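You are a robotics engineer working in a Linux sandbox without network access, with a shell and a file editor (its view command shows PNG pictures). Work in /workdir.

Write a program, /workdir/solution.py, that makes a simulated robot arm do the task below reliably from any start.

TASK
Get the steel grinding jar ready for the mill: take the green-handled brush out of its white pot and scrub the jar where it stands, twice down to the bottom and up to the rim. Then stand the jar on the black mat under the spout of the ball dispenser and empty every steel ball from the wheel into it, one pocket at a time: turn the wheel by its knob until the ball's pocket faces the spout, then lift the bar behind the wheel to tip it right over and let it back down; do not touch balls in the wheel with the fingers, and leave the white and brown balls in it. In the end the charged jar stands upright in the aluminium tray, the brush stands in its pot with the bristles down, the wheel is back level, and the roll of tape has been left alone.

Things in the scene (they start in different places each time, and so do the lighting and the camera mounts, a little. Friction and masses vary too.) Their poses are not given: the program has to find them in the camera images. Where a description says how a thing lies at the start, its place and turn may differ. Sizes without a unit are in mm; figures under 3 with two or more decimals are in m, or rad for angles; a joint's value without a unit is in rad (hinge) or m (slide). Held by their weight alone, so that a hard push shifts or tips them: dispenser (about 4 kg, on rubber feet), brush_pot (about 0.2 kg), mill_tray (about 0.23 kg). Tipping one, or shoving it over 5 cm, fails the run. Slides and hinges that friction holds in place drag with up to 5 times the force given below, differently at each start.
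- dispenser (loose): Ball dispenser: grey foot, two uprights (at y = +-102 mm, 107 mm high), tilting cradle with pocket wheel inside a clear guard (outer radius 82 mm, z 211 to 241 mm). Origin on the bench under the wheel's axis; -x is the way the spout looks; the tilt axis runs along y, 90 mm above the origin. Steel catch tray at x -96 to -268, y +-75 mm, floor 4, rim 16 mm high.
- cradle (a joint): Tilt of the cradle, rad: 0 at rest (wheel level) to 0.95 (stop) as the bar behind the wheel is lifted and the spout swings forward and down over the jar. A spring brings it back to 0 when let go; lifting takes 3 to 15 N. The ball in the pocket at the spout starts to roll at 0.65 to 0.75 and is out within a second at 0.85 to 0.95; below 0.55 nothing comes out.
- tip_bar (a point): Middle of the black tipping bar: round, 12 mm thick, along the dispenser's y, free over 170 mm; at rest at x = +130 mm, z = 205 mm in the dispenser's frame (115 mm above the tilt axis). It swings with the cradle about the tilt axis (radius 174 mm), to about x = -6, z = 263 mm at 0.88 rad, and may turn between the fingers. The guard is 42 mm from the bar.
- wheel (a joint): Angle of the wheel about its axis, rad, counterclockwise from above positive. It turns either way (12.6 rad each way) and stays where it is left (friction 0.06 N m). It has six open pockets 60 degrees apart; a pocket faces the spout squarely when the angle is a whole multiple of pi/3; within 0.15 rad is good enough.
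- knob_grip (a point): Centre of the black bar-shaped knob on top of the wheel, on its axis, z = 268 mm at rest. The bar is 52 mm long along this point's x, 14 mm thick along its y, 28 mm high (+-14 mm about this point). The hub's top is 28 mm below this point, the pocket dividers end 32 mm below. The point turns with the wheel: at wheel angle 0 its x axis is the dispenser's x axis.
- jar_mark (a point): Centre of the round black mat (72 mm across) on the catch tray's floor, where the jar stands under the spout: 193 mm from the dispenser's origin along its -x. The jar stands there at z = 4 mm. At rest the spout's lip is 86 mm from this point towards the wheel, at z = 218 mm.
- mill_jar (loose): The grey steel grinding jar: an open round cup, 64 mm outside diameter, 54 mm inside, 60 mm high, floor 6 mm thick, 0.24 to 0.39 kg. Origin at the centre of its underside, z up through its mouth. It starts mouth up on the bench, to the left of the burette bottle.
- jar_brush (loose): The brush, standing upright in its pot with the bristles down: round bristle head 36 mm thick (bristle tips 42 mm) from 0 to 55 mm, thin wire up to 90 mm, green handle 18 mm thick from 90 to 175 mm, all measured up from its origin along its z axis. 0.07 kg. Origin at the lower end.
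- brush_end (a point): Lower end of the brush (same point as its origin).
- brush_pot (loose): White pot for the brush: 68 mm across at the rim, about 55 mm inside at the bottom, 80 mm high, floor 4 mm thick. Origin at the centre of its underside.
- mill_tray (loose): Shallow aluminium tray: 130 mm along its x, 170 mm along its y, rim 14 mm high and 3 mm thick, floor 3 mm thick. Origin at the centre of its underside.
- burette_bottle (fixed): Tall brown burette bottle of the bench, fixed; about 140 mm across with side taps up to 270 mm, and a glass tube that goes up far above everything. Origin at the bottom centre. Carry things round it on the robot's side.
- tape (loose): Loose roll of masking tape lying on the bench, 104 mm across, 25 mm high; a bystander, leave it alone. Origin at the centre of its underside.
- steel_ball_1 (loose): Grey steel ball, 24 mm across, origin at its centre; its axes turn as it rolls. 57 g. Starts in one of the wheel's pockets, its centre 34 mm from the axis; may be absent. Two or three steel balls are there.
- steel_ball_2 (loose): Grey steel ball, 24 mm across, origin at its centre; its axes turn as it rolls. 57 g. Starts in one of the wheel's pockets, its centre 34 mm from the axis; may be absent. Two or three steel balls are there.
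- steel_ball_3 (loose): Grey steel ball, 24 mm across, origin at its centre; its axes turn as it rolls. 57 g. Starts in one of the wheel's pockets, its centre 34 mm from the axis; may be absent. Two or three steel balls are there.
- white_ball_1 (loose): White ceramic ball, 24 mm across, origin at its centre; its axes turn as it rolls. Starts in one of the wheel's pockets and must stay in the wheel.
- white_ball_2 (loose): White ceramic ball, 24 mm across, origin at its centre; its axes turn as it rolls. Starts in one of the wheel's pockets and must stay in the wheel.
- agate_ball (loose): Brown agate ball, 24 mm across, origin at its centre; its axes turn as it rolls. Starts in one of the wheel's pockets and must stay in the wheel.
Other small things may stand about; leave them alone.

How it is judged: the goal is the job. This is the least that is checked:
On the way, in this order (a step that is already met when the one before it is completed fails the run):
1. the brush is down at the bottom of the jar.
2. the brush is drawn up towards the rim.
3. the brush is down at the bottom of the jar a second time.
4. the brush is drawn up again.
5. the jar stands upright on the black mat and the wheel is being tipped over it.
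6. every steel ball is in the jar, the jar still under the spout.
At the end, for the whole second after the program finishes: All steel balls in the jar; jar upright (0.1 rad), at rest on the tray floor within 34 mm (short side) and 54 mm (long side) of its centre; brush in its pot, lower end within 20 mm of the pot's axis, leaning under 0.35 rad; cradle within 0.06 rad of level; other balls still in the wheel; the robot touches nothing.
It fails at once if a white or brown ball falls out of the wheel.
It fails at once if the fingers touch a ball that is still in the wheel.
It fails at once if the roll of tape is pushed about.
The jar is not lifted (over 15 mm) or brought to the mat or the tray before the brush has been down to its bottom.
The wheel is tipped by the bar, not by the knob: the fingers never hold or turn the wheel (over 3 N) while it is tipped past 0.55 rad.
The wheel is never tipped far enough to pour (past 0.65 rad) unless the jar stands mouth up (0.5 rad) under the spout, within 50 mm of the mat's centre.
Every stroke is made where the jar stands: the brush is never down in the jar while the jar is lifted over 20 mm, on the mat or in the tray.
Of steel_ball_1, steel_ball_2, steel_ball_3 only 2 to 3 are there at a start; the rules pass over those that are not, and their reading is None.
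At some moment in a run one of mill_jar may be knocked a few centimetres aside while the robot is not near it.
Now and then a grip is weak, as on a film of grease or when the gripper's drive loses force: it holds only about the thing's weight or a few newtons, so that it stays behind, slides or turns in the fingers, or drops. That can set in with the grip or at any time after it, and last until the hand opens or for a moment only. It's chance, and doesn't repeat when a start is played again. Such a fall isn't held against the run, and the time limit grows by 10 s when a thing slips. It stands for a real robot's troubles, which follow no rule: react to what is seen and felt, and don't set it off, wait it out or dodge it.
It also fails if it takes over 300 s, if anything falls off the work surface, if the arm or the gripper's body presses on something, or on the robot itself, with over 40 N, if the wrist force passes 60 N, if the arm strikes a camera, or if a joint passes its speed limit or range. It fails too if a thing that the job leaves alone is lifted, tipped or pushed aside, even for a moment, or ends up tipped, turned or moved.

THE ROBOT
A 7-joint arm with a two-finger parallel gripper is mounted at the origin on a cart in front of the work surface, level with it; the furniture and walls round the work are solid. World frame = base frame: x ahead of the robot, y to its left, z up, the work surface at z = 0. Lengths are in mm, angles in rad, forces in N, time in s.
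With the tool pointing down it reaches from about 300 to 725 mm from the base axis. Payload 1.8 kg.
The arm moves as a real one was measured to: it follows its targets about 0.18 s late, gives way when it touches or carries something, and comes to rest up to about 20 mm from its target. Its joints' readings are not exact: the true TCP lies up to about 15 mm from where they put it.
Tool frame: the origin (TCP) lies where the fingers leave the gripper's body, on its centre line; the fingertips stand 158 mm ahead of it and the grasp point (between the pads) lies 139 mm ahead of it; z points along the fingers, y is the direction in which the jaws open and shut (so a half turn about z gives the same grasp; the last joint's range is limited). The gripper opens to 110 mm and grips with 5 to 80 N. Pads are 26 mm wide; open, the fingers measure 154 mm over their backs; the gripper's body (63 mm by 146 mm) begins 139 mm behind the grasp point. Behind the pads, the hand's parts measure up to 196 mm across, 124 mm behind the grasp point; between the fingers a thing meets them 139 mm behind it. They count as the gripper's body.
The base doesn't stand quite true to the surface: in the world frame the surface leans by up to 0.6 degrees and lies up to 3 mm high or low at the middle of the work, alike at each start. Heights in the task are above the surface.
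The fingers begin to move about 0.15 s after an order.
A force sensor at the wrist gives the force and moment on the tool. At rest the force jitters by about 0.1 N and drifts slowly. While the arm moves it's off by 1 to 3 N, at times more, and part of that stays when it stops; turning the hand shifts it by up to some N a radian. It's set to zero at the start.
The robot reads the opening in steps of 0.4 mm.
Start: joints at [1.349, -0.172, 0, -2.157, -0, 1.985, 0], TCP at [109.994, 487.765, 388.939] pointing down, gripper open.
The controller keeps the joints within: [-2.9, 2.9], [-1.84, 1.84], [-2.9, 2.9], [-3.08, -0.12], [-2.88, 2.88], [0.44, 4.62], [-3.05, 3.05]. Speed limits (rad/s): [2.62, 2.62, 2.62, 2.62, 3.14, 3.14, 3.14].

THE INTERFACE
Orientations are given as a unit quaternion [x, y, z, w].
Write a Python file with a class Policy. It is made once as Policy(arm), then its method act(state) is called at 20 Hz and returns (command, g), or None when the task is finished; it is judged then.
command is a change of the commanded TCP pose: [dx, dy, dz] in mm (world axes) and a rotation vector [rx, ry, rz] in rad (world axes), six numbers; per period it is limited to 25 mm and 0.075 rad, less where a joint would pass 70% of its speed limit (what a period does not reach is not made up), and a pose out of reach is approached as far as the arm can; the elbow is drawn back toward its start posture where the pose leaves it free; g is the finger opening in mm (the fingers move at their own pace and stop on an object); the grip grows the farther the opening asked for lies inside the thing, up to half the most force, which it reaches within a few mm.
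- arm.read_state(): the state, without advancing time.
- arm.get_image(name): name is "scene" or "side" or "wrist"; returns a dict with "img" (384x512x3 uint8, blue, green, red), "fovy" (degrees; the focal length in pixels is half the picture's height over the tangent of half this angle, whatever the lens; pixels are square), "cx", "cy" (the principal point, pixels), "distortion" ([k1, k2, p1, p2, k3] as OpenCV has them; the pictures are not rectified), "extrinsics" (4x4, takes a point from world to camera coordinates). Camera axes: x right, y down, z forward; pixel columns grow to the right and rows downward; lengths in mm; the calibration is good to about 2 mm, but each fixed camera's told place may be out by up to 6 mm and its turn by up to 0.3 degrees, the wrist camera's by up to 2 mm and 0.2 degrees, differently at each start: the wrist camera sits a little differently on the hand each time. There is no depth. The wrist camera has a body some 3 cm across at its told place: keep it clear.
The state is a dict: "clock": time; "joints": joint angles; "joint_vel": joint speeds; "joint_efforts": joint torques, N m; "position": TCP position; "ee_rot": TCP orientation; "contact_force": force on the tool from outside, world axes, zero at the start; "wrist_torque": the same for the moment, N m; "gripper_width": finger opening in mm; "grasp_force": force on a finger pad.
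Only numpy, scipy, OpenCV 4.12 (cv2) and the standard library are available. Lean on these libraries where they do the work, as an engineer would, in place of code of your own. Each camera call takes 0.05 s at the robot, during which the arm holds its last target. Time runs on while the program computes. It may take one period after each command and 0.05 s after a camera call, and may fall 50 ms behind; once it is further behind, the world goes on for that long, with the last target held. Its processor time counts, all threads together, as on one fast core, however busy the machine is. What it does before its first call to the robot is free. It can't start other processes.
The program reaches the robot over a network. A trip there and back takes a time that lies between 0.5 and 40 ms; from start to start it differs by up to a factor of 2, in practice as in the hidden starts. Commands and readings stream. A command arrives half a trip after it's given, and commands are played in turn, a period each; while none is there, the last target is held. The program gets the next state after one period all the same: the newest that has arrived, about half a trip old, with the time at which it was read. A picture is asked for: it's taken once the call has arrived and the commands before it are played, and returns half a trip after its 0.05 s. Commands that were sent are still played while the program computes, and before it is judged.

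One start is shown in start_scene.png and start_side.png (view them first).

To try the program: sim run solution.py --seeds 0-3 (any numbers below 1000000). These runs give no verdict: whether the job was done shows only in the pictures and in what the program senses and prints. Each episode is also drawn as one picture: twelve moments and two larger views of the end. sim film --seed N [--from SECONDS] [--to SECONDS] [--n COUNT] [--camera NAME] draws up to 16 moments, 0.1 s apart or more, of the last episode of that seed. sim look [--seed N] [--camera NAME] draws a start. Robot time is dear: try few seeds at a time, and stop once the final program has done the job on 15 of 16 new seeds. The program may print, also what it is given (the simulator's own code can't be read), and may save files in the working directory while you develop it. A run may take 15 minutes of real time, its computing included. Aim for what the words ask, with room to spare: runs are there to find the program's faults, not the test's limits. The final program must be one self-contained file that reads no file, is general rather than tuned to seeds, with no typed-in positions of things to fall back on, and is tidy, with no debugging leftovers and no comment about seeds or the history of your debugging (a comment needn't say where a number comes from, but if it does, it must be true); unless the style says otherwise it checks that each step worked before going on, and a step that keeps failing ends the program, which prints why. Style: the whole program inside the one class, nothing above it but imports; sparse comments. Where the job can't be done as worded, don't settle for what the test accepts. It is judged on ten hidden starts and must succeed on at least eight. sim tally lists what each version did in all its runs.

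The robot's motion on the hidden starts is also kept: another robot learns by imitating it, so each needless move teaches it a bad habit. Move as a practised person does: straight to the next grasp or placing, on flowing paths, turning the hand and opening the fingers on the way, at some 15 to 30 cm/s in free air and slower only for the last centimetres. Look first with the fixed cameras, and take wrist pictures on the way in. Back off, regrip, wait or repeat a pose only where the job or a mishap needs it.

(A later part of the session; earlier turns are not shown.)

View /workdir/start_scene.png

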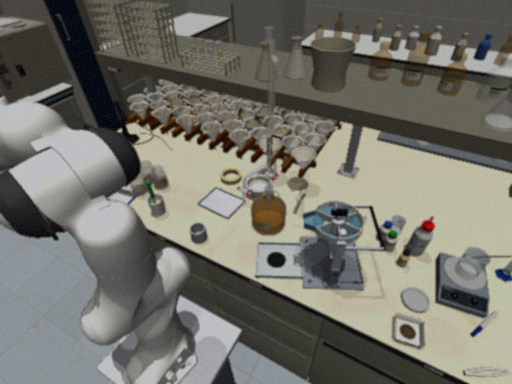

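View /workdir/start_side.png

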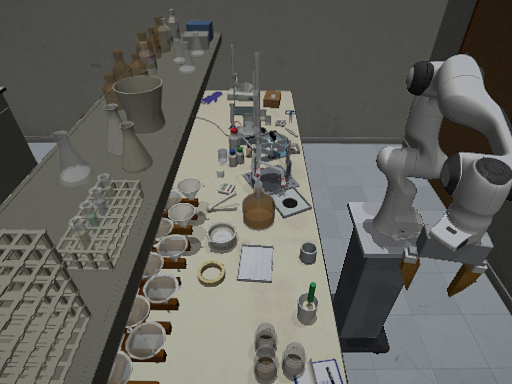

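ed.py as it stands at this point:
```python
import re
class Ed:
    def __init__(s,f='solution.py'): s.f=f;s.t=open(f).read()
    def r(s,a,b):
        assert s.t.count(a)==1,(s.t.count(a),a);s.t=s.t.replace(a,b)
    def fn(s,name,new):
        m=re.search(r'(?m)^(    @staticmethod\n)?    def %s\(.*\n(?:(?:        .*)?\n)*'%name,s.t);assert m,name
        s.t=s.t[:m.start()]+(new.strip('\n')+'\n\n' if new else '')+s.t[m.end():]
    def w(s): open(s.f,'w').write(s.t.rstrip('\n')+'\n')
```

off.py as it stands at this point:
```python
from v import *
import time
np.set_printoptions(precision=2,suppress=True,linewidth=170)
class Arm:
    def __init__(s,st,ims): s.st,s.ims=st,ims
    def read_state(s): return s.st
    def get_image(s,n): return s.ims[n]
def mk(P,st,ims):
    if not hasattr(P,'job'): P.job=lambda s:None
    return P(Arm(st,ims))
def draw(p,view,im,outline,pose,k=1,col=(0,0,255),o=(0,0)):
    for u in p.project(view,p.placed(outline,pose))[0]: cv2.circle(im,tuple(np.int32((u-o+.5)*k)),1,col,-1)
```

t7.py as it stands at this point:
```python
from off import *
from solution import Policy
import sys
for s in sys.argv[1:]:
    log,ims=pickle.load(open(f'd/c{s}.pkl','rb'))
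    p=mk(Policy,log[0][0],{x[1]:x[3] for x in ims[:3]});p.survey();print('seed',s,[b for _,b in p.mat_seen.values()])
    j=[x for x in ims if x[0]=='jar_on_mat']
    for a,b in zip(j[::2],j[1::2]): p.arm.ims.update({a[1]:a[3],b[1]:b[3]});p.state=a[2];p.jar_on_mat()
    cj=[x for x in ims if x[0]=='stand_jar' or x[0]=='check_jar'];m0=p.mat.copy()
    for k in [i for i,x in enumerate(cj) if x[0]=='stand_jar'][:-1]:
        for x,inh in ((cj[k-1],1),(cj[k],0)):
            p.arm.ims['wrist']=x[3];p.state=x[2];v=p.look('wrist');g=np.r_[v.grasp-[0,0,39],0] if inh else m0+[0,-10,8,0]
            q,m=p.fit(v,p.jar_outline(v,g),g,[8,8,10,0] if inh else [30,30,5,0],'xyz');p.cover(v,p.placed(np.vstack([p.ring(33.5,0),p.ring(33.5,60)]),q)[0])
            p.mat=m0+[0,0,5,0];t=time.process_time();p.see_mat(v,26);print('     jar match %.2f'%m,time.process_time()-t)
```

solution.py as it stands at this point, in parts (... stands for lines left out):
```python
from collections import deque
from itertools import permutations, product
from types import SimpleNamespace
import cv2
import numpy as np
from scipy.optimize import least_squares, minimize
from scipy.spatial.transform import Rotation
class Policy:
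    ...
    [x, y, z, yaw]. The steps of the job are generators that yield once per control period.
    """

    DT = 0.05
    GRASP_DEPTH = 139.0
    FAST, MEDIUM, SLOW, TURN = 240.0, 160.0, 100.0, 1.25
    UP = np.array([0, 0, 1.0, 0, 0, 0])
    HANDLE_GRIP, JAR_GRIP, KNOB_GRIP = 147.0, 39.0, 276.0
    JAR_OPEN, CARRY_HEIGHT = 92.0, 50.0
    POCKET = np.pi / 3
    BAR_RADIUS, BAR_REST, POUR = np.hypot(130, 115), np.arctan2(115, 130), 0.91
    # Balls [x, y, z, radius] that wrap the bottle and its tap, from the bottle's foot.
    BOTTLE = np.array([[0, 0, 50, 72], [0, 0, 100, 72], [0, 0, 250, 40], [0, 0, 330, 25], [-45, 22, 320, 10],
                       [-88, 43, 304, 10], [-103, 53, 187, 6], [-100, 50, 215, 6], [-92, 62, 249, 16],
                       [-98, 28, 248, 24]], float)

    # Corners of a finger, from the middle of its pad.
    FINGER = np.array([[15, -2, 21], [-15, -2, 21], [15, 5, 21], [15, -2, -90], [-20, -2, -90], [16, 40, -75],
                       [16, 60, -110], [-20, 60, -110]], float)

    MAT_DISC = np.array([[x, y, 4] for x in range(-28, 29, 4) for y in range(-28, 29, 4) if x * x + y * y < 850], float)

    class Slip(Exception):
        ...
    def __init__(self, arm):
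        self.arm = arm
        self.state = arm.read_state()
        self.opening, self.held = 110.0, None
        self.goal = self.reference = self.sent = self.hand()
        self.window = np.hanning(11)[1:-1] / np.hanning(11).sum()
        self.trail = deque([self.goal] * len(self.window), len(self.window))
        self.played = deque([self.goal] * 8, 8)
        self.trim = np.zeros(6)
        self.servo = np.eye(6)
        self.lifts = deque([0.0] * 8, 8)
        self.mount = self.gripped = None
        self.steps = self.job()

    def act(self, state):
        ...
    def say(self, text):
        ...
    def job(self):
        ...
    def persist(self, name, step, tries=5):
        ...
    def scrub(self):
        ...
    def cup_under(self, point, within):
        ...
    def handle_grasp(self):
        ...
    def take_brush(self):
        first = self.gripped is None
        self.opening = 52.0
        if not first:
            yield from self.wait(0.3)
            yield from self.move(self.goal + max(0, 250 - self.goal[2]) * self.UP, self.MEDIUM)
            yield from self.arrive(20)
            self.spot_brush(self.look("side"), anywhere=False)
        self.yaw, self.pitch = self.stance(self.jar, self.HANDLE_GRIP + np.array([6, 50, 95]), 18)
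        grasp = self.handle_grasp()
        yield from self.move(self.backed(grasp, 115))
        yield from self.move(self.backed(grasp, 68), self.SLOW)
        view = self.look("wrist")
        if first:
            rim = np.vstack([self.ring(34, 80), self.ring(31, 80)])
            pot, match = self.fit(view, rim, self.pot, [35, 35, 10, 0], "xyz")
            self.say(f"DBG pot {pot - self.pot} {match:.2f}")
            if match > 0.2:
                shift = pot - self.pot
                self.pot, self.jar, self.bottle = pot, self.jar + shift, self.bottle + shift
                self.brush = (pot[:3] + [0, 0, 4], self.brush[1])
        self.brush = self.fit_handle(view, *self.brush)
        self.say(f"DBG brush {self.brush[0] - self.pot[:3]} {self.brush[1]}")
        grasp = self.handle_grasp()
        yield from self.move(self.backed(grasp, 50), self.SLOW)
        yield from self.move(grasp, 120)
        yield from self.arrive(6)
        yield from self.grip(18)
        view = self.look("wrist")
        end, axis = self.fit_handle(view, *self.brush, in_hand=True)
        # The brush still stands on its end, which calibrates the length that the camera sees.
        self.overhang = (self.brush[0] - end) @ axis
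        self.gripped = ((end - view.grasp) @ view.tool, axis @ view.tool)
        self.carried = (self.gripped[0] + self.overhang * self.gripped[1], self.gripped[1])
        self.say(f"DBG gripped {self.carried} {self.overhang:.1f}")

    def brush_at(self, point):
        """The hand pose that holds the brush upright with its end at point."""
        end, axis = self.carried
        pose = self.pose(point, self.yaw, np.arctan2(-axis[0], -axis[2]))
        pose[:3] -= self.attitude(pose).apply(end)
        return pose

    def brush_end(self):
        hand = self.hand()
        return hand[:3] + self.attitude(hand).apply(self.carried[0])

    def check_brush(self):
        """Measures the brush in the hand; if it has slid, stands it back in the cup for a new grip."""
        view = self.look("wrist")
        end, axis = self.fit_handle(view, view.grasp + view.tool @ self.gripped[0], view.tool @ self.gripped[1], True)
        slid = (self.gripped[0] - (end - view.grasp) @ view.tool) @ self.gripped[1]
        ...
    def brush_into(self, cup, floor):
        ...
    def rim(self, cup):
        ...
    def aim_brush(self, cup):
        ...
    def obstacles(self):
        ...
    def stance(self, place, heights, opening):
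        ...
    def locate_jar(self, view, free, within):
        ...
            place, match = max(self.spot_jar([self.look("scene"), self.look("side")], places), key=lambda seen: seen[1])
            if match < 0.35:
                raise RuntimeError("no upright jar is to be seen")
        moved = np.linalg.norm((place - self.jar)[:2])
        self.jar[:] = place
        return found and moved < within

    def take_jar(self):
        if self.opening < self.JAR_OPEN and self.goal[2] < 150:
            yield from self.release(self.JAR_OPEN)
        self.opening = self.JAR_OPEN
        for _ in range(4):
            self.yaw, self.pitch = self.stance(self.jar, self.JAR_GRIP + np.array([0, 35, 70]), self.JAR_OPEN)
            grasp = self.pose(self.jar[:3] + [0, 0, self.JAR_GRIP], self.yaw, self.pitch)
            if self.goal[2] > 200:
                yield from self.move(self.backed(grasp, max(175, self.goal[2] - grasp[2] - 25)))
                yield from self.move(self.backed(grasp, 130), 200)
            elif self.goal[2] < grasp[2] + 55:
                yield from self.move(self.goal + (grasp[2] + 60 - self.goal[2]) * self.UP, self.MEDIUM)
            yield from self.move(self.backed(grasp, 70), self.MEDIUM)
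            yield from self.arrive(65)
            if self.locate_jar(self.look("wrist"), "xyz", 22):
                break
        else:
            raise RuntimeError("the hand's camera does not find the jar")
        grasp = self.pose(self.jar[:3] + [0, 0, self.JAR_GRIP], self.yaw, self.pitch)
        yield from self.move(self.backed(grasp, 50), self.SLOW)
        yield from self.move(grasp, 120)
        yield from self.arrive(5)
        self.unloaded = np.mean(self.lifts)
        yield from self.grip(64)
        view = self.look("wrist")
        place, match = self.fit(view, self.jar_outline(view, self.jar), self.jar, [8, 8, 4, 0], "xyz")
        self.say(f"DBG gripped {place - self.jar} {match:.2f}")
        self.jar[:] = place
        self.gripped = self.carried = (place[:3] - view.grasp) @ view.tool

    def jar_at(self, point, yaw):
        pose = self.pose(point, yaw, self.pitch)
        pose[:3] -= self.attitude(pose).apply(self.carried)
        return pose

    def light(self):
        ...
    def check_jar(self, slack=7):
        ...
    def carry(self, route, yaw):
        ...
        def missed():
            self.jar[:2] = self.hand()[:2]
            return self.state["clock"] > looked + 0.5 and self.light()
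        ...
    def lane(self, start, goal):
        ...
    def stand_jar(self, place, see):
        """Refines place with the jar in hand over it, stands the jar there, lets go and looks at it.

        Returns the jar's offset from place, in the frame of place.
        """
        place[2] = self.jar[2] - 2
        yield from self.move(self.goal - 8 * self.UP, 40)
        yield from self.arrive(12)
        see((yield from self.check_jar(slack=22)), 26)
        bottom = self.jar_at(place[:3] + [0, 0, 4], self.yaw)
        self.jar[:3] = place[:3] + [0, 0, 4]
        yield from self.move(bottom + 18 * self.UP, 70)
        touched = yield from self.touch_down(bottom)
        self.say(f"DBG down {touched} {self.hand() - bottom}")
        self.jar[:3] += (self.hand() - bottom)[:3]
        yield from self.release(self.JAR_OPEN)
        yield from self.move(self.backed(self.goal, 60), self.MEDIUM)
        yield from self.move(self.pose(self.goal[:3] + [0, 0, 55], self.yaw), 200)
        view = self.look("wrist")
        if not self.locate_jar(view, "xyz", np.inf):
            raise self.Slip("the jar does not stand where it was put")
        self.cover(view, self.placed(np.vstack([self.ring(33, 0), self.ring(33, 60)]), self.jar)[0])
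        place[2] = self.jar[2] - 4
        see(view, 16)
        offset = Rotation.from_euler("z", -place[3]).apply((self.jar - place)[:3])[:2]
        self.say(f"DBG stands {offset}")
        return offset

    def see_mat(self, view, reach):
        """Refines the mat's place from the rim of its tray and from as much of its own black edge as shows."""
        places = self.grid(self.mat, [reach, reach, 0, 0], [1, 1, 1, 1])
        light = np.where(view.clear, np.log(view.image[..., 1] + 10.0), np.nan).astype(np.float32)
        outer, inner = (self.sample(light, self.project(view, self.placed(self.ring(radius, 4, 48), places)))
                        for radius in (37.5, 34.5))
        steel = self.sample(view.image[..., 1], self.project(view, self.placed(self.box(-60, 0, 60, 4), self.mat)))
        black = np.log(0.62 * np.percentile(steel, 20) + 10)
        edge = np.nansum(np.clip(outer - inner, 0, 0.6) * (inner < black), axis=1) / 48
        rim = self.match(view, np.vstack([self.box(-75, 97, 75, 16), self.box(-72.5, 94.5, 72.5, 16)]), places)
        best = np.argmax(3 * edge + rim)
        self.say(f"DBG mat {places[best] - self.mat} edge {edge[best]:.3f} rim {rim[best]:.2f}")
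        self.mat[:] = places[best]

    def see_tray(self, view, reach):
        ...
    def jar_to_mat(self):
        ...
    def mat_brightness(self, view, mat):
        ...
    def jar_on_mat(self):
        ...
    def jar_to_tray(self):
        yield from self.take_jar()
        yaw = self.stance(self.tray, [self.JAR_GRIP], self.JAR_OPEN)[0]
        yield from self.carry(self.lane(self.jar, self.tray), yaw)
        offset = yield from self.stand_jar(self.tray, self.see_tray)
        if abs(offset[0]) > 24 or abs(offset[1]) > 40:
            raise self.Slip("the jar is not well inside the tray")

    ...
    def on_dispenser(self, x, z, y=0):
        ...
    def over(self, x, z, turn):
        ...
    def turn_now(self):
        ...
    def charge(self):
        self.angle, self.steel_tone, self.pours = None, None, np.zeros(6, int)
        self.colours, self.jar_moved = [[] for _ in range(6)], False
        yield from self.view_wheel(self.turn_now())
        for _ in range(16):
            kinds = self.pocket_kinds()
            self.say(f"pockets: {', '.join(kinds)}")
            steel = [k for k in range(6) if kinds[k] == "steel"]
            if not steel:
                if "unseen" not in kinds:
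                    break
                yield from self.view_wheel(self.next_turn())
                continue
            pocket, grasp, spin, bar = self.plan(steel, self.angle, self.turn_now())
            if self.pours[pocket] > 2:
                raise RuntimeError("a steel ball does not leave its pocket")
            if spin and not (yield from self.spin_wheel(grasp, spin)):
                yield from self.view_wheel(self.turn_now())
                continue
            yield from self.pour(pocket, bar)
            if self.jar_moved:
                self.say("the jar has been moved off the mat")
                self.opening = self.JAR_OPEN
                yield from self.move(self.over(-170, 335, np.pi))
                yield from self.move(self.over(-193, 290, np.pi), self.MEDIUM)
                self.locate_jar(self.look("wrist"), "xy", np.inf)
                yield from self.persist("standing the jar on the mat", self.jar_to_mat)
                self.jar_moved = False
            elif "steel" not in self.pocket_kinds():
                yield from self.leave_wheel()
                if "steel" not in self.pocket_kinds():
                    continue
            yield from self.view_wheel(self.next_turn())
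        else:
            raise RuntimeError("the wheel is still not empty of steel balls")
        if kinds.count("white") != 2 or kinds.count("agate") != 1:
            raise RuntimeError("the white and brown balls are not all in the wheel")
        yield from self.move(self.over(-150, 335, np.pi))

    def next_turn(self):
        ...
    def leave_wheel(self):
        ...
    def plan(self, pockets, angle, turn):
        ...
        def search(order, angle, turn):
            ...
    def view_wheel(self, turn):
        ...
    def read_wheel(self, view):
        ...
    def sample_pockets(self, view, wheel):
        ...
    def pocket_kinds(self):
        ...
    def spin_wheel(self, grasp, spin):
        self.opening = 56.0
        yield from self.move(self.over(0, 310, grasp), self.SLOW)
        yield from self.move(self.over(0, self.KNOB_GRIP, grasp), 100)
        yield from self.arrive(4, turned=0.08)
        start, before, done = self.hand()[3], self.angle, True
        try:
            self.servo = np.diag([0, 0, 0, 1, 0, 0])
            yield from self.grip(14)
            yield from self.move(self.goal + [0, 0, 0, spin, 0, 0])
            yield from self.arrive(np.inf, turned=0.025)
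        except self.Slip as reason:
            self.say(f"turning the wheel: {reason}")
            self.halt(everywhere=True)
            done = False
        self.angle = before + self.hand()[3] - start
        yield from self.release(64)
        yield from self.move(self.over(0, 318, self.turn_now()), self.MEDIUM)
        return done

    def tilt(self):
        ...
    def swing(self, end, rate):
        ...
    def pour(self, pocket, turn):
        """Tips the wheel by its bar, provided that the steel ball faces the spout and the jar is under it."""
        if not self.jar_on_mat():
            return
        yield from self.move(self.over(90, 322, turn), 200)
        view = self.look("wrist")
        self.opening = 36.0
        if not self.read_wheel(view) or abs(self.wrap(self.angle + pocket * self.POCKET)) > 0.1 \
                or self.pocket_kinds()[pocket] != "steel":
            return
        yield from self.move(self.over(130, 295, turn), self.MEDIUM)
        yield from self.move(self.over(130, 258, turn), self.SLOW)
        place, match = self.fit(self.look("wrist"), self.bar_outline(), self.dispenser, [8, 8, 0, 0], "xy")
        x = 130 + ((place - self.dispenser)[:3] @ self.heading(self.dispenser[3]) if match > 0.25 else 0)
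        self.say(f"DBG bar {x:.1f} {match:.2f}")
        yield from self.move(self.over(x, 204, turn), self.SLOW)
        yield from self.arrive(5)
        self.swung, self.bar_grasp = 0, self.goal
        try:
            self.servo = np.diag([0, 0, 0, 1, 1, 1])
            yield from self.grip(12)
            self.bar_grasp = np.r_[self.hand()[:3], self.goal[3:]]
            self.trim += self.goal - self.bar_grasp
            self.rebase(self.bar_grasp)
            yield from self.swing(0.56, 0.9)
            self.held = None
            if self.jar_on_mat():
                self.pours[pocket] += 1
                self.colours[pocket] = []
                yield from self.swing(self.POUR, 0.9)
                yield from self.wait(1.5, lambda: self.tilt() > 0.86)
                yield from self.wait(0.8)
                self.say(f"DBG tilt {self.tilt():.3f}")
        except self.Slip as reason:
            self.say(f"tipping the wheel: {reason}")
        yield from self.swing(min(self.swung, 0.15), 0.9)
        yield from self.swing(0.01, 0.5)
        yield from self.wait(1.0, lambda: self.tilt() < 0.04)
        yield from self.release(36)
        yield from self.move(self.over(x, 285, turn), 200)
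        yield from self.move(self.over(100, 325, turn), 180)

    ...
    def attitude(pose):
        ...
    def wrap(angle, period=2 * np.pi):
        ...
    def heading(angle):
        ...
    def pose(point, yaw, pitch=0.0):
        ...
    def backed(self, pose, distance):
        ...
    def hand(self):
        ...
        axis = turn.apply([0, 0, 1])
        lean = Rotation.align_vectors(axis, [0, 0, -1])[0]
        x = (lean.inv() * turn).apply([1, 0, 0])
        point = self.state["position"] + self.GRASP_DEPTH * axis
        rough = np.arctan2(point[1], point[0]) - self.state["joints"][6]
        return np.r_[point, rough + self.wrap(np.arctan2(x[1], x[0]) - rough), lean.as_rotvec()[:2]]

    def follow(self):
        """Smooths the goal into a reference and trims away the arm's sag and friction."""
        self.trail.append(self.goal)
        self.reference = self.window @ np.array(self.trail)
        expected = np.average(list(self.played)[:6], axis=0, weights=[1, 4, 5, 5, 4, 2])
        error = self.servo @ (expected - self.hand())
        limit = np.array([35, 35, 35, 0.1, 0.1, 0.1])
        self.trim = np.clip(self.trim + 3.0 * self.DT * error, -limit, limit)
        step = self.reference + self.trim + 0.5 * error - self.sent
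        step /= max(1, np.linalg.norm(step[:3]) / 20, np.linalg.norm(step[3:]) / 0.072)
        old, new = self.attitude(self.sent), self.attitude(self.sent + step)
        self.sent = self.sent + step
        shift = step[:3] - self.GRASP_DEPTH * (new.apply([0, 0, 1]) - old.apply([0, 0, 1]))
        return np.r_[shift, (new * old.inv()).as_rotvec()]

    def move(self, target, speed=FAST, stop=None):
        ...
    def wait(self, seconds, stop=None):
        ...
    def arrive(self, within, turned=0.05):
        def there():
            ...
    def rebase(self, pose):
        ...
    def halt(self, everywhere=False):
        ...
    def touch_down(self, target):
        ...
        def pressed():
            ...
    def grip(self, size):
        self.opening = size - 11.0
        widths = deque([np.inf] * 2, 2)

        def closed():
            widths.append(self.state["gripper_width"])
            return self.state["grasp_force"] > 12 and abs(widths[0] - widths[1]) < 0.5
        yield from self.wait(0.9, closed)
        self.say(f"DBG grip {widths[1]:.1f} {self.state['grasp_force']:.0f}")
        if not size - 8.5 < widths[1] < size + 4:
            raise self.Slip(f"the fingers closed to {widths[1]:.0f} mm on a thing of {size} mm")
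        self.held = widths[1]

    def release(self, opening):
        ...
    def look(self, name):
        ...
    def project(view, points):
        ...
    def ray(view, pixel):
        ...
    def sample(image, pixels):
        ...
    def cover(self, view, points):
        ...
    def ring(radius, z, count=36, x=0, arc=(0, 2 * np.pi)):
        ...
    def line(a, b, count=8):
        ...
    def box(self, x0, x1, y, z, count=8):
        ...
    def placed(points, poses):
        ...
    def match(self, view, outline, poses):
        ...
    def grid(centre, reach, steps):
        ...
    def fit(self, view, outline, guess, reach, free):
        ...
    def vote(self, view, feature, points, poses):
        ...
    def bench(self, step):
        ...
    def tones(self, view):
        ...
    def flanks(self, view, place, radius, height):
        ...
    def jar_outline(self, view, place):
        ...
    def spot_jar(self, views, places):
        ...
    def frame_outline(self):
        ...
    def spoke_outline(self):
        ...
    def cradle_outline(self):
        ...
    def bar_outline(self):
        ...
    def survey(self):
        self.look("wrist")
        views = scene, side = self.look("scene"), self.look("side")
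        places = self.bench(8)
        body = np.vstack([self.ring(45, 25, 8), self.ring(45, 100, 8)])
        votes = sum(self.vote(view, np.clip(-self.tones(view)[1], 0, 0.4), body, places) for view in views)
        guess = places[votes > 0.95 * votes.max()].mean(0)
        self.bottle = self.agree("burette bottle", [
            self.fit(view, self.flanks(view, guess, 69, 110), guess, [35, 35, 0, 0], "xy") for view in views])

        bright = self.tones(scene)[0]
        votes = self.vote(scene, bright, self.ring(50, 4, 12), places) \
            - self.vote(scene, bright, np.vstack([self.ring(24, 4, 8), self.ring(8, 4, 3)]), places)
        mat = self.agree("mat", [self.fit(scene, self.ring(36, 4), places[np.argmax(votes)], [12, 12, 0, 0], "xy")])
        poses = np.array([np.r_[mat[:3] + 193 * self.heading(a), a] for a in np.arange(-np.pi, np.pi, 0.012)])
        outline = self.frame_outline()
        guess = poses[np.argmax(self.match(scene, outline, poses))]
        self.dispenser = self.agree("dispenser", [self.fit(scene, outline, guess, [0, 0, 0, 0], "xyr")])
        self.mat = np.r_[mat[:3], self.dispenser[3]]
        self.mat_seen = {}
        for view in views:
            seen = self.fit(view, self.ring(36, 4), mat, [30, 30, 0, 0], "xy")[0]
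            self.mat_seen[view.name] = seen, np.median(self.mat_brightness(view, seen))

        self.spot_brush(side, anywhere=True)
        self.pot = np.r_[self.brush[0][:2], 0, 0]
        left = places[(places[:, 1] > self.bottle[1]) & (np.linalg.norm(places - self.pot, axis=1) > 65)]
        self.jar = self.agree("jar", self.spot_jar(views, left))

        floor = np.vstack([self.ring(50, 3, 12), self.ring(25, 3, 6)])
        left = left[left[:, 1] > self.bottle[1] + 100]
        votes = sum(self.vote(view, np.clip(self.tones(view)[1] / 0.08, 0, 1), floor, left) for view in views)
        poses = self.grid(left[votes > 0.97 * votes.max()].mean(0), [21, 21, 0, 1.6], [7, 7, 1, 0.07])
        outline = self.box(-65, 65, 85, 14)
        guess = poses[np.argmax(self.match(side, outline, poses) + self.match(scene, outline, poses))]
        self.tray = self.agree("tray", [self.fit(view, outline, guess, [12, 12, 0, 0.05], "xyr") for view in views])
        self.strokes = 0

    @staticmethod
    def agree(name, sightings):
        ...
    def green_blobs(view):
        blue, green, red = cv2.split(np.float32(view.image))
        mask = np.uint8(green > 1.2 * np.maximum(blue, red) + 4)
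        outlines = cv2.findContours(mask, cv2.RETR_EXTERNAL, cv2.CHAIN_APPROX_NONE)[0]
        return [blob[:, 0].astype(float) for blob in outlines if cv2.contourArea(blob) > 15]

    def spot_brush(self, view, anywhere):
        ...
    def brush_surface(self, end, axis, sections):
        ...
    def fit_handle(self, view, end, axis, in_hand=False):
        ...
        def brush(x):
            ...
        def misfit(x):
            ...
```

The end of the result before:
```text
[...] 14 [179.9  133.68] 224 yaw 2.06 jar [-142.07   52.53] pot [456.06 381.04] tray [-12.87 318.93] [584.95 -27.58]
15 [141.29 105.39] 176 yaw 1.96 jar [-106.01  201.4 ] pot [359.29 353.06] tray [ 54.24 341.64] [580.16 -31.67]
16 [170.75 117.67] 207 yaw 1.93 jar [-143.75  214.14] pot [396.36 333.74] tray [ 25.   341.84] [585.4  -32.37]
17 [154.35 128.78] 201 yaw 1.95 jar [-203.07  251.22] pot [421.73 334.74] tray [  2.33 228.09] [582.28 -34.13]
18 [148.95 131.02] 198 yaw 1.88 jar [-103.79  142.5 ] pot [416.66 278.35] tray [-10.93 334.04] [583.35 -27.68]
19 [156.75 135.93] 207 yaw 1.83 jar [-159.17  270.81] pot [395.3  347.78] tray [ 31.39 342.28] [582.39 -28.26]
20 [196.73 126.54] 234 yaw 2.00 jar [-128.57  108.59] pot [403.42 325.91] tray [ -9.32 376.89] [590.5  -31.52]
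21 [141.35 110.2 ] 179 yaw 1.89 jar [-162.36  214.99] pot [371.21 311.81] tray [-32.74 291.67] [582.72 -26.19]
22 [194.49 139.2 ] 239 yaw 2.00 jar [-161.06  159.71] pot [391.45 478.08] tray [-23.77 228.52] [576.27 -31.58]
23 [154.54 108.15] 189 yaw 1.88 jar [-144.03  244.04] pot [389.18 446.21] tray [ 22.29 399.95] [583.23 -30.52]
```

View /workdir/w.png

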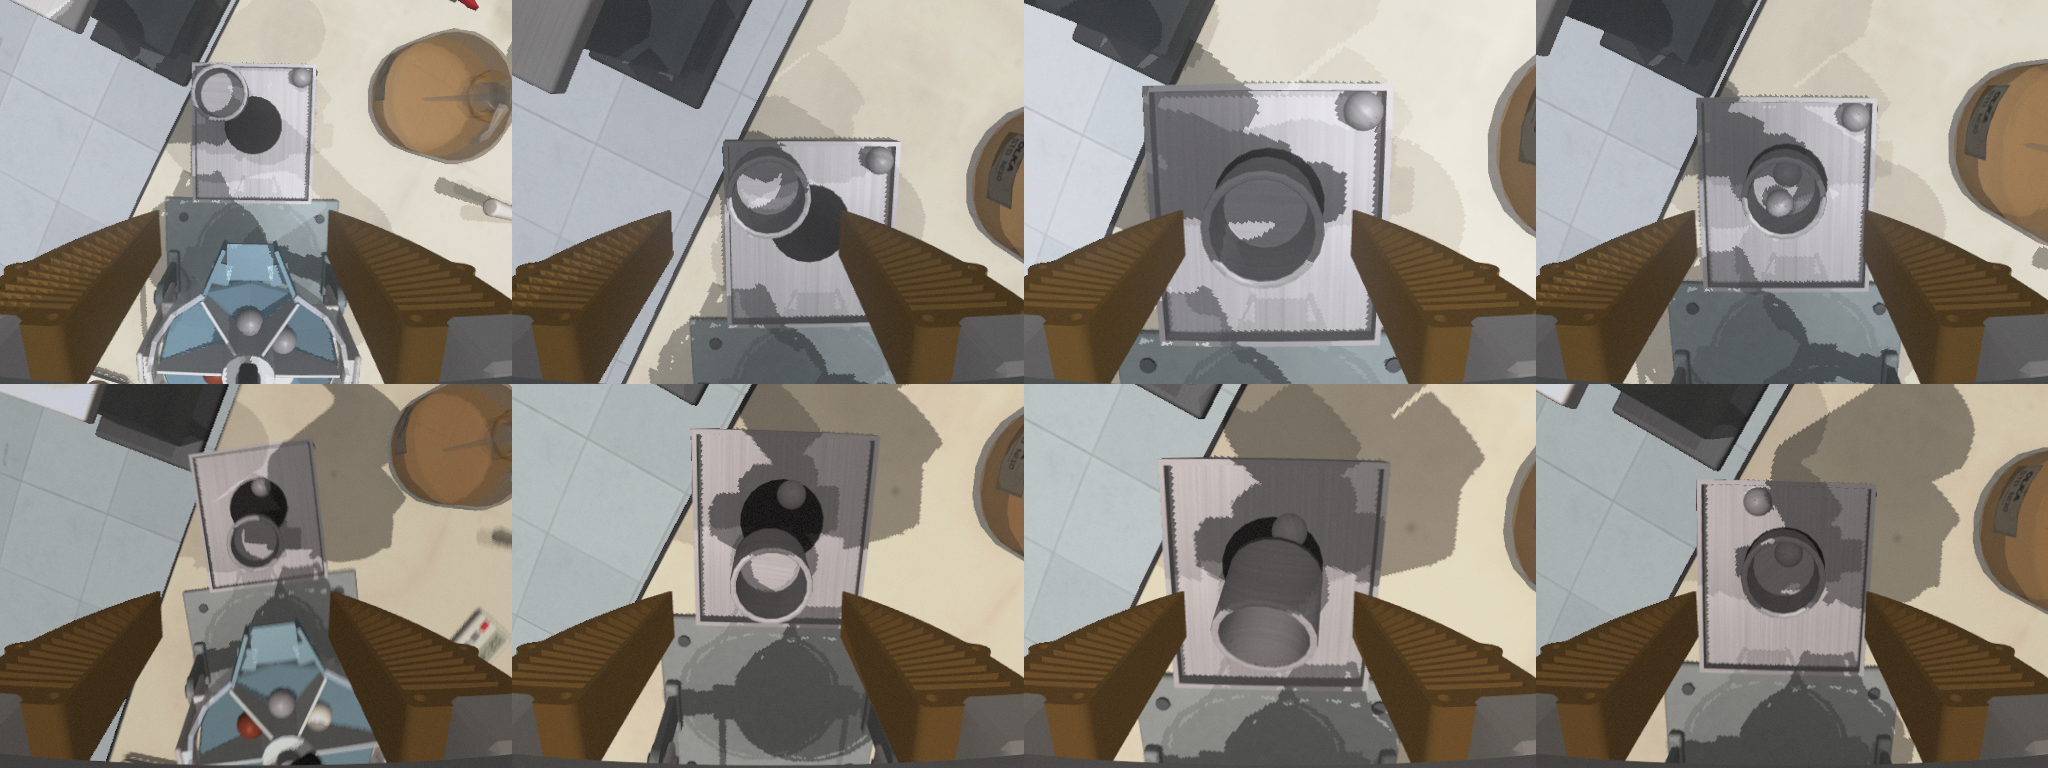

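```bash
cd /workdir && cat > e3.py <<'E'
from ed import Ed
e=Ed()
e.r('''    JAR_OPEN, CARRY_HEIGHT = 92.0, 50.0
''','''    WIDE, CARRY_HEIGHT = 92.0, 50.0
''')
e.r("HANDLE_GRIP, JAR_GRIP, KNOB_GRIP = 147.0, 39.0, 276.0","HANDLE_GRIP, KNOB_GRIP = 147.0, 276.0")
e.r('''    # Balls [x, y, z, radius] that wrap the bottle and its tap, from the bottle's foot.
    BOTTLE = np.array([[0, 0, 50, 72], [0, 0, 100, 72], [0, 0, 250, 40], [0, 0, 330, 25], [-45, 22, 320, 10],
                       [-88, 43, 304, 10], [-103, 53, 187, 6], [-100, 50, 215, 6], [-92, 62, 249, 16],
                       [-98, 28, 248, 24]], float)
''','''    # Grips on the jar: round it, or on its wall where there is no room for the open hand.
    JAR_GRIPS = [SimpleNamespace(aside=0, height=39, size=64, opening=86, cost=0, pitches=(0, 0.15, 0.3, 0.45)),
                 SimpleNamespace(aside=28, height=54, size=8, opening=30, cost=3.5, pitches=(0,)),
                 SimpleNamespace(aside=-28, height=54, size=8, opening=30, cost=3.5, pitches=(0,))]
    # Balls [x, y, z, radius] that wrap the bottle and its tap, from the bottle's foot.
    BOTTLE = np.array([[0, 0, 50, 72], [0, 0, 100, 72], [0, 0, 250, 40], [0, 0, 330, 25], [-45, 22, 320, 10],
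                       [-88, 43, 304, 10], [-103, 53, 187, 6], [-100, 50, 215, 6], [-92, 62, 249, 16],
                       [-98, 28, 248, 24], *([-52 * np.sin(a), 52 * np.cos(a), 155, 20] for a in np.arange(9) * 0.4)])
''')
e.r('''        self.yaw, self.pitch = self.stance(self.jar, self.HANDLE_GRIP + np.array([6, 50, 95]), 18)
''','''        _, self.yaw, self.pitch = self.stance(self.jar, self.HANDLE_GRIP + np.array([6, 50, 95]), 18)
''')
e.r('''        yield from self.move(grasp, 120)
        yield from self.arrive(6)
''','''        yield from self.reach(grasp, 6)
''')
e.fn('stance','''
    def stance(self, place, heights, opening, turns=None, pitches=(0, 0.15, 0.3, 0.45), aside=0, also=()):
        """Cost, yaw and pitch, near those wanted at the mat, with which the hand clears the obstacles over place."""
        # Finger, its carriage, body, camera and wrist as boxes: centre and half size, from the grasp point.
        boxes = np.array([[0, opening / 2 + 12, -45, 15, 12, 64], [0, 0, -122, 20, opening / 2 + 43, 17],
                          [0, 0, -183, 32, 73, 45], [62, 0, -203, 30, 28, 28], [0, 0, -310, 50, 50, 85]])
        wanted, obstacles = self.dispenser[3] + np.pi, np.vstack([self.obstacles(), *also])
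        options = np.array(list(product(wanted + (np.linspace(-1, 1, 21) if turns is None else turns), pitches)))
        tools = self.attitude(np.array([self.pose(place, *option) for option in options])).as_matrix()
        points = np.vstack([obstacles[:, :3] - place[:3] - [0, 0, height] for height in heights]) @ tools
        points[..., 1] = np.abs(points[..., 1] - aside)
        gaps = np.linalg.norm(np.maximum(np.abs(points[:, :, None] - boxes[:, :3]) - boxes[:, 3:], 0), axis=-1)
        gaps = (gaps.min(2) - np.tile(obstacles[:, 3], len(heights))).min(1)
        costs = np.abs(options[:, 0] - wanted) + 4 * np.abs(options[:, 1]) + 0.3 * np.maximum(20 - gaps, 0)
        costs[np.abs(np.arctan2(place[1], place[0]) - options[:, 0]) > 2.75] = np.inf
        best = np.argmin(costs)
        self.say(f"DBG stance {options[best]} wanted {wanted:.2f} gap {gaps[best]:.0f} cost {costs[best]:.1f}")
        return costs[best], *options[best]

    def jar_stance(self, place, grip, pitches):
        cost, yaw, pitch = self.stance(place, grip.height + np.array([0, 35, 70, 105]), grip.opening,
                                       pitches=pitches, aside=grip.aside)
        return cost + grip.cost + (10 if self.cramped and not grip.aside else 0), yaw, pitch

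    def choose_jar_grip(self):
        choices = []
        for grip in self.JAR_GRIPS:
            if not choices or choices[0][0][0] > grip.cost:
                choices.append((self.jar_stance(self.jar, grip, grip.pitches), grip))
        (_, self.yaw, self.pitch), self.hold = min(choices, key=lambda choice: choice[0][0])

    def jar_grasp(self):
        point = self.jar[:3] + self.hold.aside * self.heading(self.yaw - np.pi / 2) + [0, 0, self.hold.height]
        return self.pose(point, self.yaw, self.pitch)
''')
e.fn('take_jar','''
    def take_jar(self):
        if self.opening < self.hold.opening and self.goal[2] < 130:
            yield from self.release(self.hold.opening)
        for _ in range(4):
            if self.goal[2] < self.jar[2] + 95:
                yield from self.move(self.backed(self.goal, self.jar[2] + 100 - self.goal[2]), self.MEDIUM)
            self.choose_jar_grip()
            grasp, self.opening = self.jar_grasp(), max(self.hold.opening, 60)
            if self.goal[2] > 200:
                yield from self.move(self.backed(grasp, max(175, self.goal[2] - grasp[2] - 25)))
                yield from self.move(self.backed(grasp, 130), 200)
            yield from self.move(self.backed(grasp, 70), self.MEDIUM)
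            yield from self.arrive(65)
            if self.locate_jar(self.look("wrist"), "xyz", 22):
                break
        else:
            raise RuntimeError("the hand's camera does not find the jar")
        grasp, self.opening = self.jar_grasp(), self.hold.opening
        yield from self.move(self.backed(grasp, 50), self.SLOW)
        self.cramped = True
        yield from self.reach(grasp, 5)
        self.cramped, self.unloaded = False, np.mean(self.lifts)
        yield from self.grip(self.hold.size)
        view = self.look("wrist")
        place, match = self.fit(view, self.jar_outline(view, self.jar), self.jar, [8, 8, 4, 0], "xyz")
        self.say(f"DBG gripped {place - self.jar} {match:.2f}")
        self.jar[:] = place
        self.gripped = self.carried = (place[:3] - view.grasp) @ view.tool
''')
e.r('''        yield from self.release(self.JAR_OPEN)
        yield from self.move(self.backed(self.goal, 60), self.MEDIUM)
        yield from self.move(self.pose(self.goal[:3] + [0, 0, 55], self.yaw), 200)
''','''        yield from self.release(self.hold.opening)
        yield from self.move(self.backed(self.goal, 60), self.MEDIUM)
        yield from self.move(self.pose(self.goal[:3] + [0, 0, 55], self.yaw), 200)
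''')
e.r('''        self.mat[:] = places[best]
''','''        self.mat[:] = places[best]
        self.bottle[:2] = self.mat[:2] + self.mat_to_bottle
''')
e.r('''        self.mat_seen = {}
''','''        self.mat_to_bottle, self.mat_seen = (self.bottle - mat)[:2], {}
''')
e.r('''        yaw = self.stance(self.tray, [self.JAR_GRIP], self.JAR_OPEN)[0]
''','''        yaw = self.jar_stance(self.tray, self.hold, [self.pitch])[1]
''')
e.r('''            self.jar[:2] = self.hand()[:2]
''','''            self.jar[:2] = self.held_point(self.carried)[:2]
''')
e.fn('brush_end','''
    def brush_end(self):
        return self.held_point(self.carried[0])
''')
e.r('''    def follow(self):''','''    def held_point(self, offset):
        hand = self.hand()
        return hand[:3] + self.attitude(hand).apply(offset)

    def follow(self):''')
e.r('''                self.opening = self.JAR_OPEN
                yield from self.move(self.over(-170, 335, np.pi))
                yield from self.move(self.over(-193, 290, np.pi), self.MEDIUM)
                self.locate_jar(self.look("wrist"), "xy", np.inf)
                yield from self.persist("standing the jar on the mat", self.jar_to_mat)
                self.jar_moved = False
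''','''                yield from self.visit_mat()
                yield from self.persist("standing the jar on the mat", self.jar_to_mat)
                self.jar_moved = False
''')
e.r('''        yield from self.move(self.over(-150, 335, np.pi))

''','''        if (yield from self.visit_mat()) and np.linalg.norm((self.jar - self.mat)[:2]) > 15:
            yield from self.persist("standing the jar on the mat", self.jar_to_mat)

    def visit_mat(self):
        """Comes down over the mat, finds the jar and puts in any ball that has missed it; True if one had."""
        self.opening = self.hold.opening = 86 if not self.hold.aside else 86
        yield from self.move(self.over(-165, 335, np.pi))
        yield from self.move(self.over(-193, 270, np.pi))
        for tries in range(7):
            yield from self.move(self.over(-193, 160, np.pi), 200)
            if tries:
                self.opening = 86.0
                yield from self.arrive(10)
            view = self.look("wrist")
            self.locate_jar(view, "xy", np.inf)
            ball, match = self.spot_ball(view, self.grid([-11, 0, 0, 0], [78, 66, 0, 0], [1.5, 1.5, 1, 1]))
            self.say(f"DBG stray {match:.2f}")
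            if match < 0.5 or not self.pours.any():
                return tries > 0
            self.say("a ball has missed the jar")
            try:
                yield from self.fetch_ball(ball)
            except self.Slip as reason:
                self.say(f"fetching the ball: {reason}")
                self.held, self.servo, self.opening = None, np.eye(6), 40.0
            yield from self.move(self.goal + max(0, 125 - self.goal[2]) * self.UP, self.MEDIUM)
        raise RuntimeError("a ball that missed the jar cannot be put into it")

    def spot_ball(self, view, offsets):
        """The most ball-like place on the catch tray, among offsets from the mat, and its match."""
        self.cover(view, self.placed(np.vstack([self.ring(34, 0), self.ring(34, 60)]), self.jar)[0])
        places = self.placed(offsets + [0, 0, 16, 0], self.mat)[0]
        places = places[np.linalg.norm(places[:, :2] - self.jar[:2], axis=1) > 41]
        facing = Rotation.align_vectors(view.eye - places.mean(0), [0, 0, 1])[0]
        outline = facing.apply(self.ring(12, 0, 20).reshape(-1, 3)).reshape(-1, 6)
        matches = self.match(view, outline, np.c_[places, 0 * places[:, 0]])
        return places[np.argmax(matches)], matches.max()

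    def fetch_ball(self, ball):
        def on_tray(point):
            return Rotation.from_euler("z", -self.mat[3]).apply(point - self.mat[:3])
        # At a side wall the fingers go across the corner, so that they stand on the rim and not outside it.
        x, y, _ = on_tray(ball)
        turns = np.linspace(-0.7, 0.7, 15) if abs(y) < 48 else np.sign(x * y) * np.linspace(0.7, 1, 4)
        jar = [[*self.jar[:2], z, 26] for z in (20, 45)]
        _, yaw, pitch = self.stance(ball, [8, 19, 60, 100], 38, turns, (-0.3, -0.15, 0, 0.15, 0.3, 0.45), also=jar)
        self.opening = 38.0
        yield from self.move(self.backed(self.pose(ball, yaw, pitch), 85), self.MEDIUM)
        yield from self.arrive(8)
        seen, match = self.spot_ball(self.look("wrist"), self.grid([x, y, 0, 0], [10, 10, 0, 0], [0.5, 0.5, 1, 1]))
        self.say(f"DBG ball {x:.0f} {y:.0f} {seen - ball} {match:.2f}")
        grasp = self.pose(seen if match > 0.35 else ball, yaw, pitch)
        yield from self.reach(self.backed(grasp, 38), 4)
        yield from self.touch_down(self.backed(grasp, 14))
        self.say(f"DBG ball down {self.hand() - grasp}")
        self.servo = np.diag([0, 0, 0, 1, 1, 1])
        yield from self.grip(24)
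        self.servo = np.eye(6)
        yield from self.move(self.backed(self.goal, 75), self.SLOW)
        _, yaw, pitch = self.stance(self.jar, [90, 125], 38)
        mouth = self.backed(self.pose(self.jar[:3] + [0, 0, 72], yaw, pitch), 15)
        yield from self.move(mouth + 20 * self.UP, self.SLOW)
        yield from self.reach(mouth, 5)
        yield from self.release(38)

'''.replace("self.opening = self.hold.opening = 86 if not self.hold.aside else 86","self.opening = 86.0"))
e.t=e.t.replace("self.JAR_OPEN","self.WIDE")
e.r('''        self.trim = np.clip(self.trim + 3.0 * self.DT * error, -limit, limit)
''','''        force = np.array(self.state["contact_force"])
        give = 0.6 * force * max(0, 1 - 22 / (np.linalg.norm(force) + 1e-9))
        self.trim = np.clip(self.trim + 3.0 * self.DT * error + np.r_[give, 0, 0, 0], -limit, limit)
''')
e.r("trims away the arm's sag and friction.","trims away the arm's sag and friction, but gives way to a push.")
e.fn('arrive','''
    def there(self, within, turned=0.05):
        error = self.hand() - self.goal
        return np.linalg.norm(error[:3]) < within and abs(error[3]) < turned

    def arrive(self, within, turned=0.05):
        yield from self.wait(1.5, lambda: self.there(within, turned))

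    def reach(self, target, within, speed=120, turned=0.05):
        """The last stretch to a grasp; backs away if the hand meets something."""
        free = np.array(self.state["contact_force"])

        def blocked():
            return np.linalg.norm(self.state["contact_force"] - free) > 13
        if not (yield from self.move(target, speed, blocked)):
            yield from self.wait(1.5, lambda: blocked() or self.there(within, turned))
        if blocked():
            self.halt(everywhere=True)
            yield from self.move(self.backed(self.goal, 45), self.MEDIUM)
            raise self.Slip("the hand met something on its way in")
''')
e.r('''        yield from self.move(self.over(0, self.KNOB_GRIP, grasp), 100)
        yield from self.arrive(4, turned=0.08)
        start, before, done = self.hand()[3], self.angle, True
        try:
            self.servo = np.diag([0, 0, 0, 1, 0, 0])
            yield from self.grip(14)
            yield from self.move(self.goal + [0, 0, 0, spin, 0, 0])
            yield from self.arrive(np.inf, turned=0.025)
        except self.Slip as reason:
            self.say(f"turning the wheel: {reason}")
            self.halt(everywhere=True)
            done = False
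        self.angle = before + self.hand()[3] - start
''','''        done = True
        try:
            yield from self.reach(self.over(0, self.KNOB_GRIP, grasp), 4, self.SLOW, turned=0.08)
            self.servo = np.diag([0, 0, 0, 1, 0, 0])
            yield from self.grip(14)
            yield from self.move(self.goal + [0, 0, 0, spin, 0, 0])
            yield from self.arrive(np.inf, turned=0.025)
        except self.Slip as reason:
            self.say(f"turning the wheel: {reason}")
            self.halt(everywhere=True)
            done = False
        self.angle += self.hand()[3] - self.dispenser[3] - grasp
''')
e.r('''        yield from self.move(self.over(x, 204, turn), self.SLOW)
        yield from self.arrive(5)
        self.swung, self.bar_grasp = 0, self.goal
        try:
''','''        try:
            yield from self.reach(self.over(x, 204, turn), 5, self.SLOW)
        except self.Slip as reason:
            self.say(f"taking the bar: {reason}")
        else:
            yield from self.tip(pocket)
        yield from self.move(self.over(x, 285, turn), 200)
        yield from self.move(self.over(100, 325, turn), 180)

    def tip(self, pocket):
        self.swung, self.bar_grasp = 0, self.goal
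        try:
''')
e.r('''        yield from self.release(36)
        yield from self.move(self.over(x, 285, turn), 200)
        yield from self.move(self.over(100, 325, turn), 180)
''','''        yield from self.release(36)
''')
e.r('''        self.opening = size - 11.0''','''        self.opening = max(size - 11.0, 0)''')
e.r('''        if not size - 8.5 < widths[1]''','''        if not max(size - 8.5, 1.5) < widths[1]''')
e.r('''        self.mount = self.gripped = None
''','''        self.mount = self.gripped = None
        self.strokes, self.hold, self.cramped = 0, self.JAR_GRIPS[0], False
''')
e.r('''        self.strokes = 0

''','\n')
e.r("green > 1.2 * np.maximum(blue, red) + 4","green > 1.11 * np.maximum(blue, red) + 3")
e.fn('spot_brush','''
    def spot_brush(self, views, anywhere):
        """Takes the largest green blob that fits a standing brush for its handle."""
        sightings = []
        for view in views:
            for blob in self.green_blobs(view):
                ray = self.ray(view, blob.mean(0))
                middle = view.eye + ray * (136 - view.eye[2]) / ray[2]
                cup = middle if anywhere else self.cup_under(middle, 60)
                if cup is not None and middle[1] > self.bottle[1] and np.hypot(*middle[:2]) < 760:
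                    size = len(blob) * np.linalg.norm(middle - view.eye) / view.focal
                    sightings.append((size, np.r_[cup[:2], 4 if anywhere else cup[2] + 5], middle))
        if not sightings:
            raise RuntimeError("no standing brush is to be seen")
        _, end, middle = max(sightings, key=lambda sighting: sighting[0])
        self.brush = (end, (middle - end) / np.linalg.norm(middle - end))
''')
e.r('self.spot_brush(side, anywhere=True)','self.spot_brush(views, anywhere=True)')
e.r('self.spot_brush(self.look("side"), anywhere=False)','self.spot_brush([self.look("scene"), self.look("side")], anywhere=False)')
e.w()
E
python3 e3.py; cat > t13.py <<'E'
from off import *
import pickle
from solution import Policy
import sol_v3b
def LL(s):
    if s<24:return L(s)
    log,ims=pickle.load(open(f'd/c{s}.pkl','rb'));return log[0][0],{x[1]:x[3] for x in ims[:3]}
for s in [*range(24),41,42,43]:
    p=mk(Policy,*LL(s));p.survey();r=[]
    for n in('scene','side'):
        try:p.spot_brush([p.look(n)],True);r.append((p.brush[0]-p.pot[:3])[:2])
        except RuntimeError:r.append(None)
    try:q=mk(sol_v3b.Policy,*LL(s));q.survey();r.append((q.pot-p.pot)[:2])
    except RuntimeError:pass
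    p.say=lambda t:r.append(t[11:]);p.choose_jar_grip();p.jar=p.mat.copy();p.choose_jar_grip()
    print(s,*r)
# strays
C=pickle.load(open('d/cap.pkl','rb'));p=mk(Policy,*L(0));p.survey();r=[]
G=p.grid([-11, 0, 0, 0], [78, 66, 0, 0], [1.5, 1.5, 1, 1])
for c in C:
    if c['kind']=='locate' and np.linalg.norm((c['res']-c['mat'])[:2])<70:
        p.jar,p.mat=c['res'],c['mat'];t=time.time();r.append(p.spot_ball(c['view'],G)[1])
print(np.array(r),time.time()-t)
for s,ts in ((42,(40.5,41.8,46.9,73.1)),(43,(41,42.1,76.5))):
    log,ims=pickle.load(open(f'd/c{s}.pkl','rb'));p=mk(Policy,*LL(s));p.survey();p.say=lambda t:0;p.mat[:2]+=[0,-10]
    for t in ts:
        x=min((x for x in ims if x[1]=='wrist'),key=lambda x:abs(x[2]['clock']-t));p.arm.ims['wrist']=x[3];p.state=x[2];v=p.look('wrist')
        p.jar=p.mat.copy();p.locate_jar(v,'xy',1e9);print(s,t,p.spot_ball(v,G))
E
python3 t13.py
```

```text
0 [0. 0.] [-3.13  2.48] [-3.32  2.29] [1.6 0. ] wanted 1.60 gap 125 cost 0.0 [1.6 0. ] wanted 1.60 gap 49 cost 0.0
1 [0. 0.] [-5.23 -5.67] [-5.16 -5.67] [2.07 0.  ] wanted 2.07 gap 136 cost 0.0 [2.07 0.  ] wanted 2.07 gap 48 cost 0.0
2 [0. 0.] [ 8.1  -0.75] [ 7.94 -0.74] [1.88 0.15] wanted 1.88 gap 31 cost 0.6 [1.88 0.  ] wanted 1.88 gap 47 cost 0.0
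3 [0. 0.] [ 1.13 -2.08] [ 1.04 -2.17] [2.01 0.  ] wanted 2.01 gap 62 cost 0.0 [2.01 0.  ] wanted 2.01 gap 48 cost 0.0
4 [0. 0.] [ 4.98 -5.54] [ 4.18 -6.33] [1.66 0.  ] wanted 1.66 gap 64 cost 0.0 [1.66 0.  ] wanted 1.66 gap 48 cost 0.0
5 [0. 0.] [-2.21 -2.84] [-2.87 -3.67] [1.94 0.  ] wanted 1.94 gap 112 cost 0.0 [1.94 0.  ] wanted 1.94 gap 25 cost 0.0
6 [0. 0.] [-5.26 -5.11] [-5.27 -5.2 ] [1.95 0.  ] wanted 1.95 gap 80 cost 0.0 [1.95 0.  ] wanted 1.95 gap 49 cost 0.0
7 [0. 0.] [ 0.43 -2.19] [-0.04 -3.  ] [1.91 0.  ] wanted 1.91 gap 97 cost 0.0 [1.91 0.  ] wanted 1.91 gap 33 cost 0.0
8 [0. 0.] [-10.23 -12.31] [-10.11 -11.33] [2.06 0.  ] wanted 2.06 gap 79 cost 0.0 [2.06 0.  ] wanted 2.06 gap 46 cost 0.0
9 [0. 0.] [4.15 0.96] [4.12 1.92] [2.05 0.3 ] wanted 2.05 gap 35 cost 1.2 [2.05 0.  ] wanted 2.05 gap 48 cost 0.0
10 [0. 0.] [-8.91 -2.91] [-9.59 -3.71] [1.89 0.15] wanted 1.89 gap 41 cost 0.6 [1.89 0.  ] wanted 1.89 gap 37 cost 0.0
11 [0. 0.] [13.14 -2.79] [12.78 -3.46] [1.86 0.15] wanted 1.86 gap 43 cost 0.6 [1.86 0.  ] wanted 1.86 gap 48 cost 0.0
12 [-18.91 -34.64] [0. 0.] [-0.21 -0.76] [1.91 0.  ] wanted 1.91 gap 182 cost 0.0 [1.91 0.  ] wanted 1.91 gap 42 cost 0.0
13 [0. 0.] [-6.23 -6.01] [-6.23 -6.01] [1.93 0.  ] wanted 1.93 gap 60 cost 0.0 [1.83 0.  ] wanted 1.93 gap 21 cost 0.1
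14 [0. 0.] [  1.63 -13.34] [  1.29 -12.57] [2.36 0.3 ] wanted 2.06 gap 22 cost 1.5 [2.06 0.  ] wanted 2.06 gap 48 cost 0.0
15 [0. 0.] [-4.94  5.35] [-4.73  5.24] [1.96 0.  ] wanted 1.96 gap 69 cost 0.0 [1.76 0.  ] wanted 1.96 gap 20 cost 0.2
16 [0. 0.] [ -1.89 -10.29] [ -2.27 -10.18] [1.93 0.  ] wanted 1.93 gap 96 cost 0.0 [1.93 0.  ] wanted 1.93 gap 48 cost 0.0
17 [0. 0.] [ -5.6  -15.41] [ -5.9 -15.3] [1.95 0.  ] wanted 1.95 gap 152 cost 0.0 [1.95 0.  ] wanted 1.95 gap 42 cost 0.0
18 [0. 0.] [-2.74  7.28] [-3.2   5.48] [1.78 0.  ] wanted 1.88 gap 19 cost 0.5 [1.88 0.  ] wanted 1.88 gap 41 cost 0.0
19 [0. 0.] [15.58  1.58] [14.86 -0.09] [1.83 0.  ] wanted 1.83 gap 154 cost 0.0 [1.83 0.  ] wanted 1.83 gap 47 cost 0.0
20 [0. 0.] [ 1.87 -3.64] [ 1.79 -3.63] [2.   0.15] wanted 2.00 gap 30 cost 0.6 [2. 0.] wanted 2.00 gap 48 cost 0.0
21 [0. 0.] [-12.91  -8.58] [-12.75  -7.67] [1.89 0.  ] wanted 1.89 gap 102 cost 0.0 [1.89 0.  ] wanted 1.89 gap 20 cost 0.0
22 [0. 0.] [7.97 6.25] [7.78 7.1 ] [2. 0.] wanted 2.00 gap 53 cost 0.0 [2. 0.] wanted 2.00 gap 46 cost 0.0
23 [0. 0.] [-1.54 -7.08] [-1.39 -7.  ] [1.88 0.  ] wanted 1.88 gap 124 cost 0.0 [1.88 0.  ] wanted 1.88 gap 30 cost 0.0
41 [7.33 8.45] [0. 0.] [2.06 0.  ] wanted 2.06 gap 81 cost 0.0 [2.06 0.  ] wanted 2.06 gap 43 cost 0.0
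42 [0. 0.] [-0.79  3.19] [-0.93  2.34] [2.03 0.  ] wanted 2.03 gap 135 cost 0.0 [2.03 0.  ] wanted 2.03 gap 47 cost 0.0
43 [0. 0.] [-11.38 -16.51] [-11.53 -16.58] [2.09 0.  ] wanted 2.09 gap 72 cost 0.0 [2.09 0.  ] wanted 2.09 gap 49 cost 0.0
[0.31 0.32 0.33 0.44 0.31 0.35 0.34 0.32 0.33 0.32 0.3  0.29 0.28 0.57 0.41 0.35 0.32 0.4  0.38 0.29 0.32 0.32 0.35 0.29 0.32 0.28 0.25 0.34 0.44 0.38 0.41 0.29 0.36
 0.38 0.36 0.31 0.38 0.33 0.32 0.33] 0.020534515380859375
42 40.5 (array([429.39, -98.5 ,  16.  ]), np.float64(0.7176019592945085))
42 41.8 (array([433.42, -93.14,  16.  ]), np.float64(0.7291571734445323))
42 46.9 (array([432.75, -91.79,  16.  ]), np.float64(0.6798448312754547))
42 73.1 (array([432.07, -93.81,  16.  ]), np.float64(0.7631820565842545))
43 41 (array([ 385.25, -171.73,   16.  ]), np.float64(0.6977014216921156))
43 42.1 (array([ 390.45, -168.73,   16.  ]), np.float64(0.7864953709230834))
43 76.5 (array([ 345.92, -154.6 ,   16.  ]), np.float64(0.7893804812151554))
```

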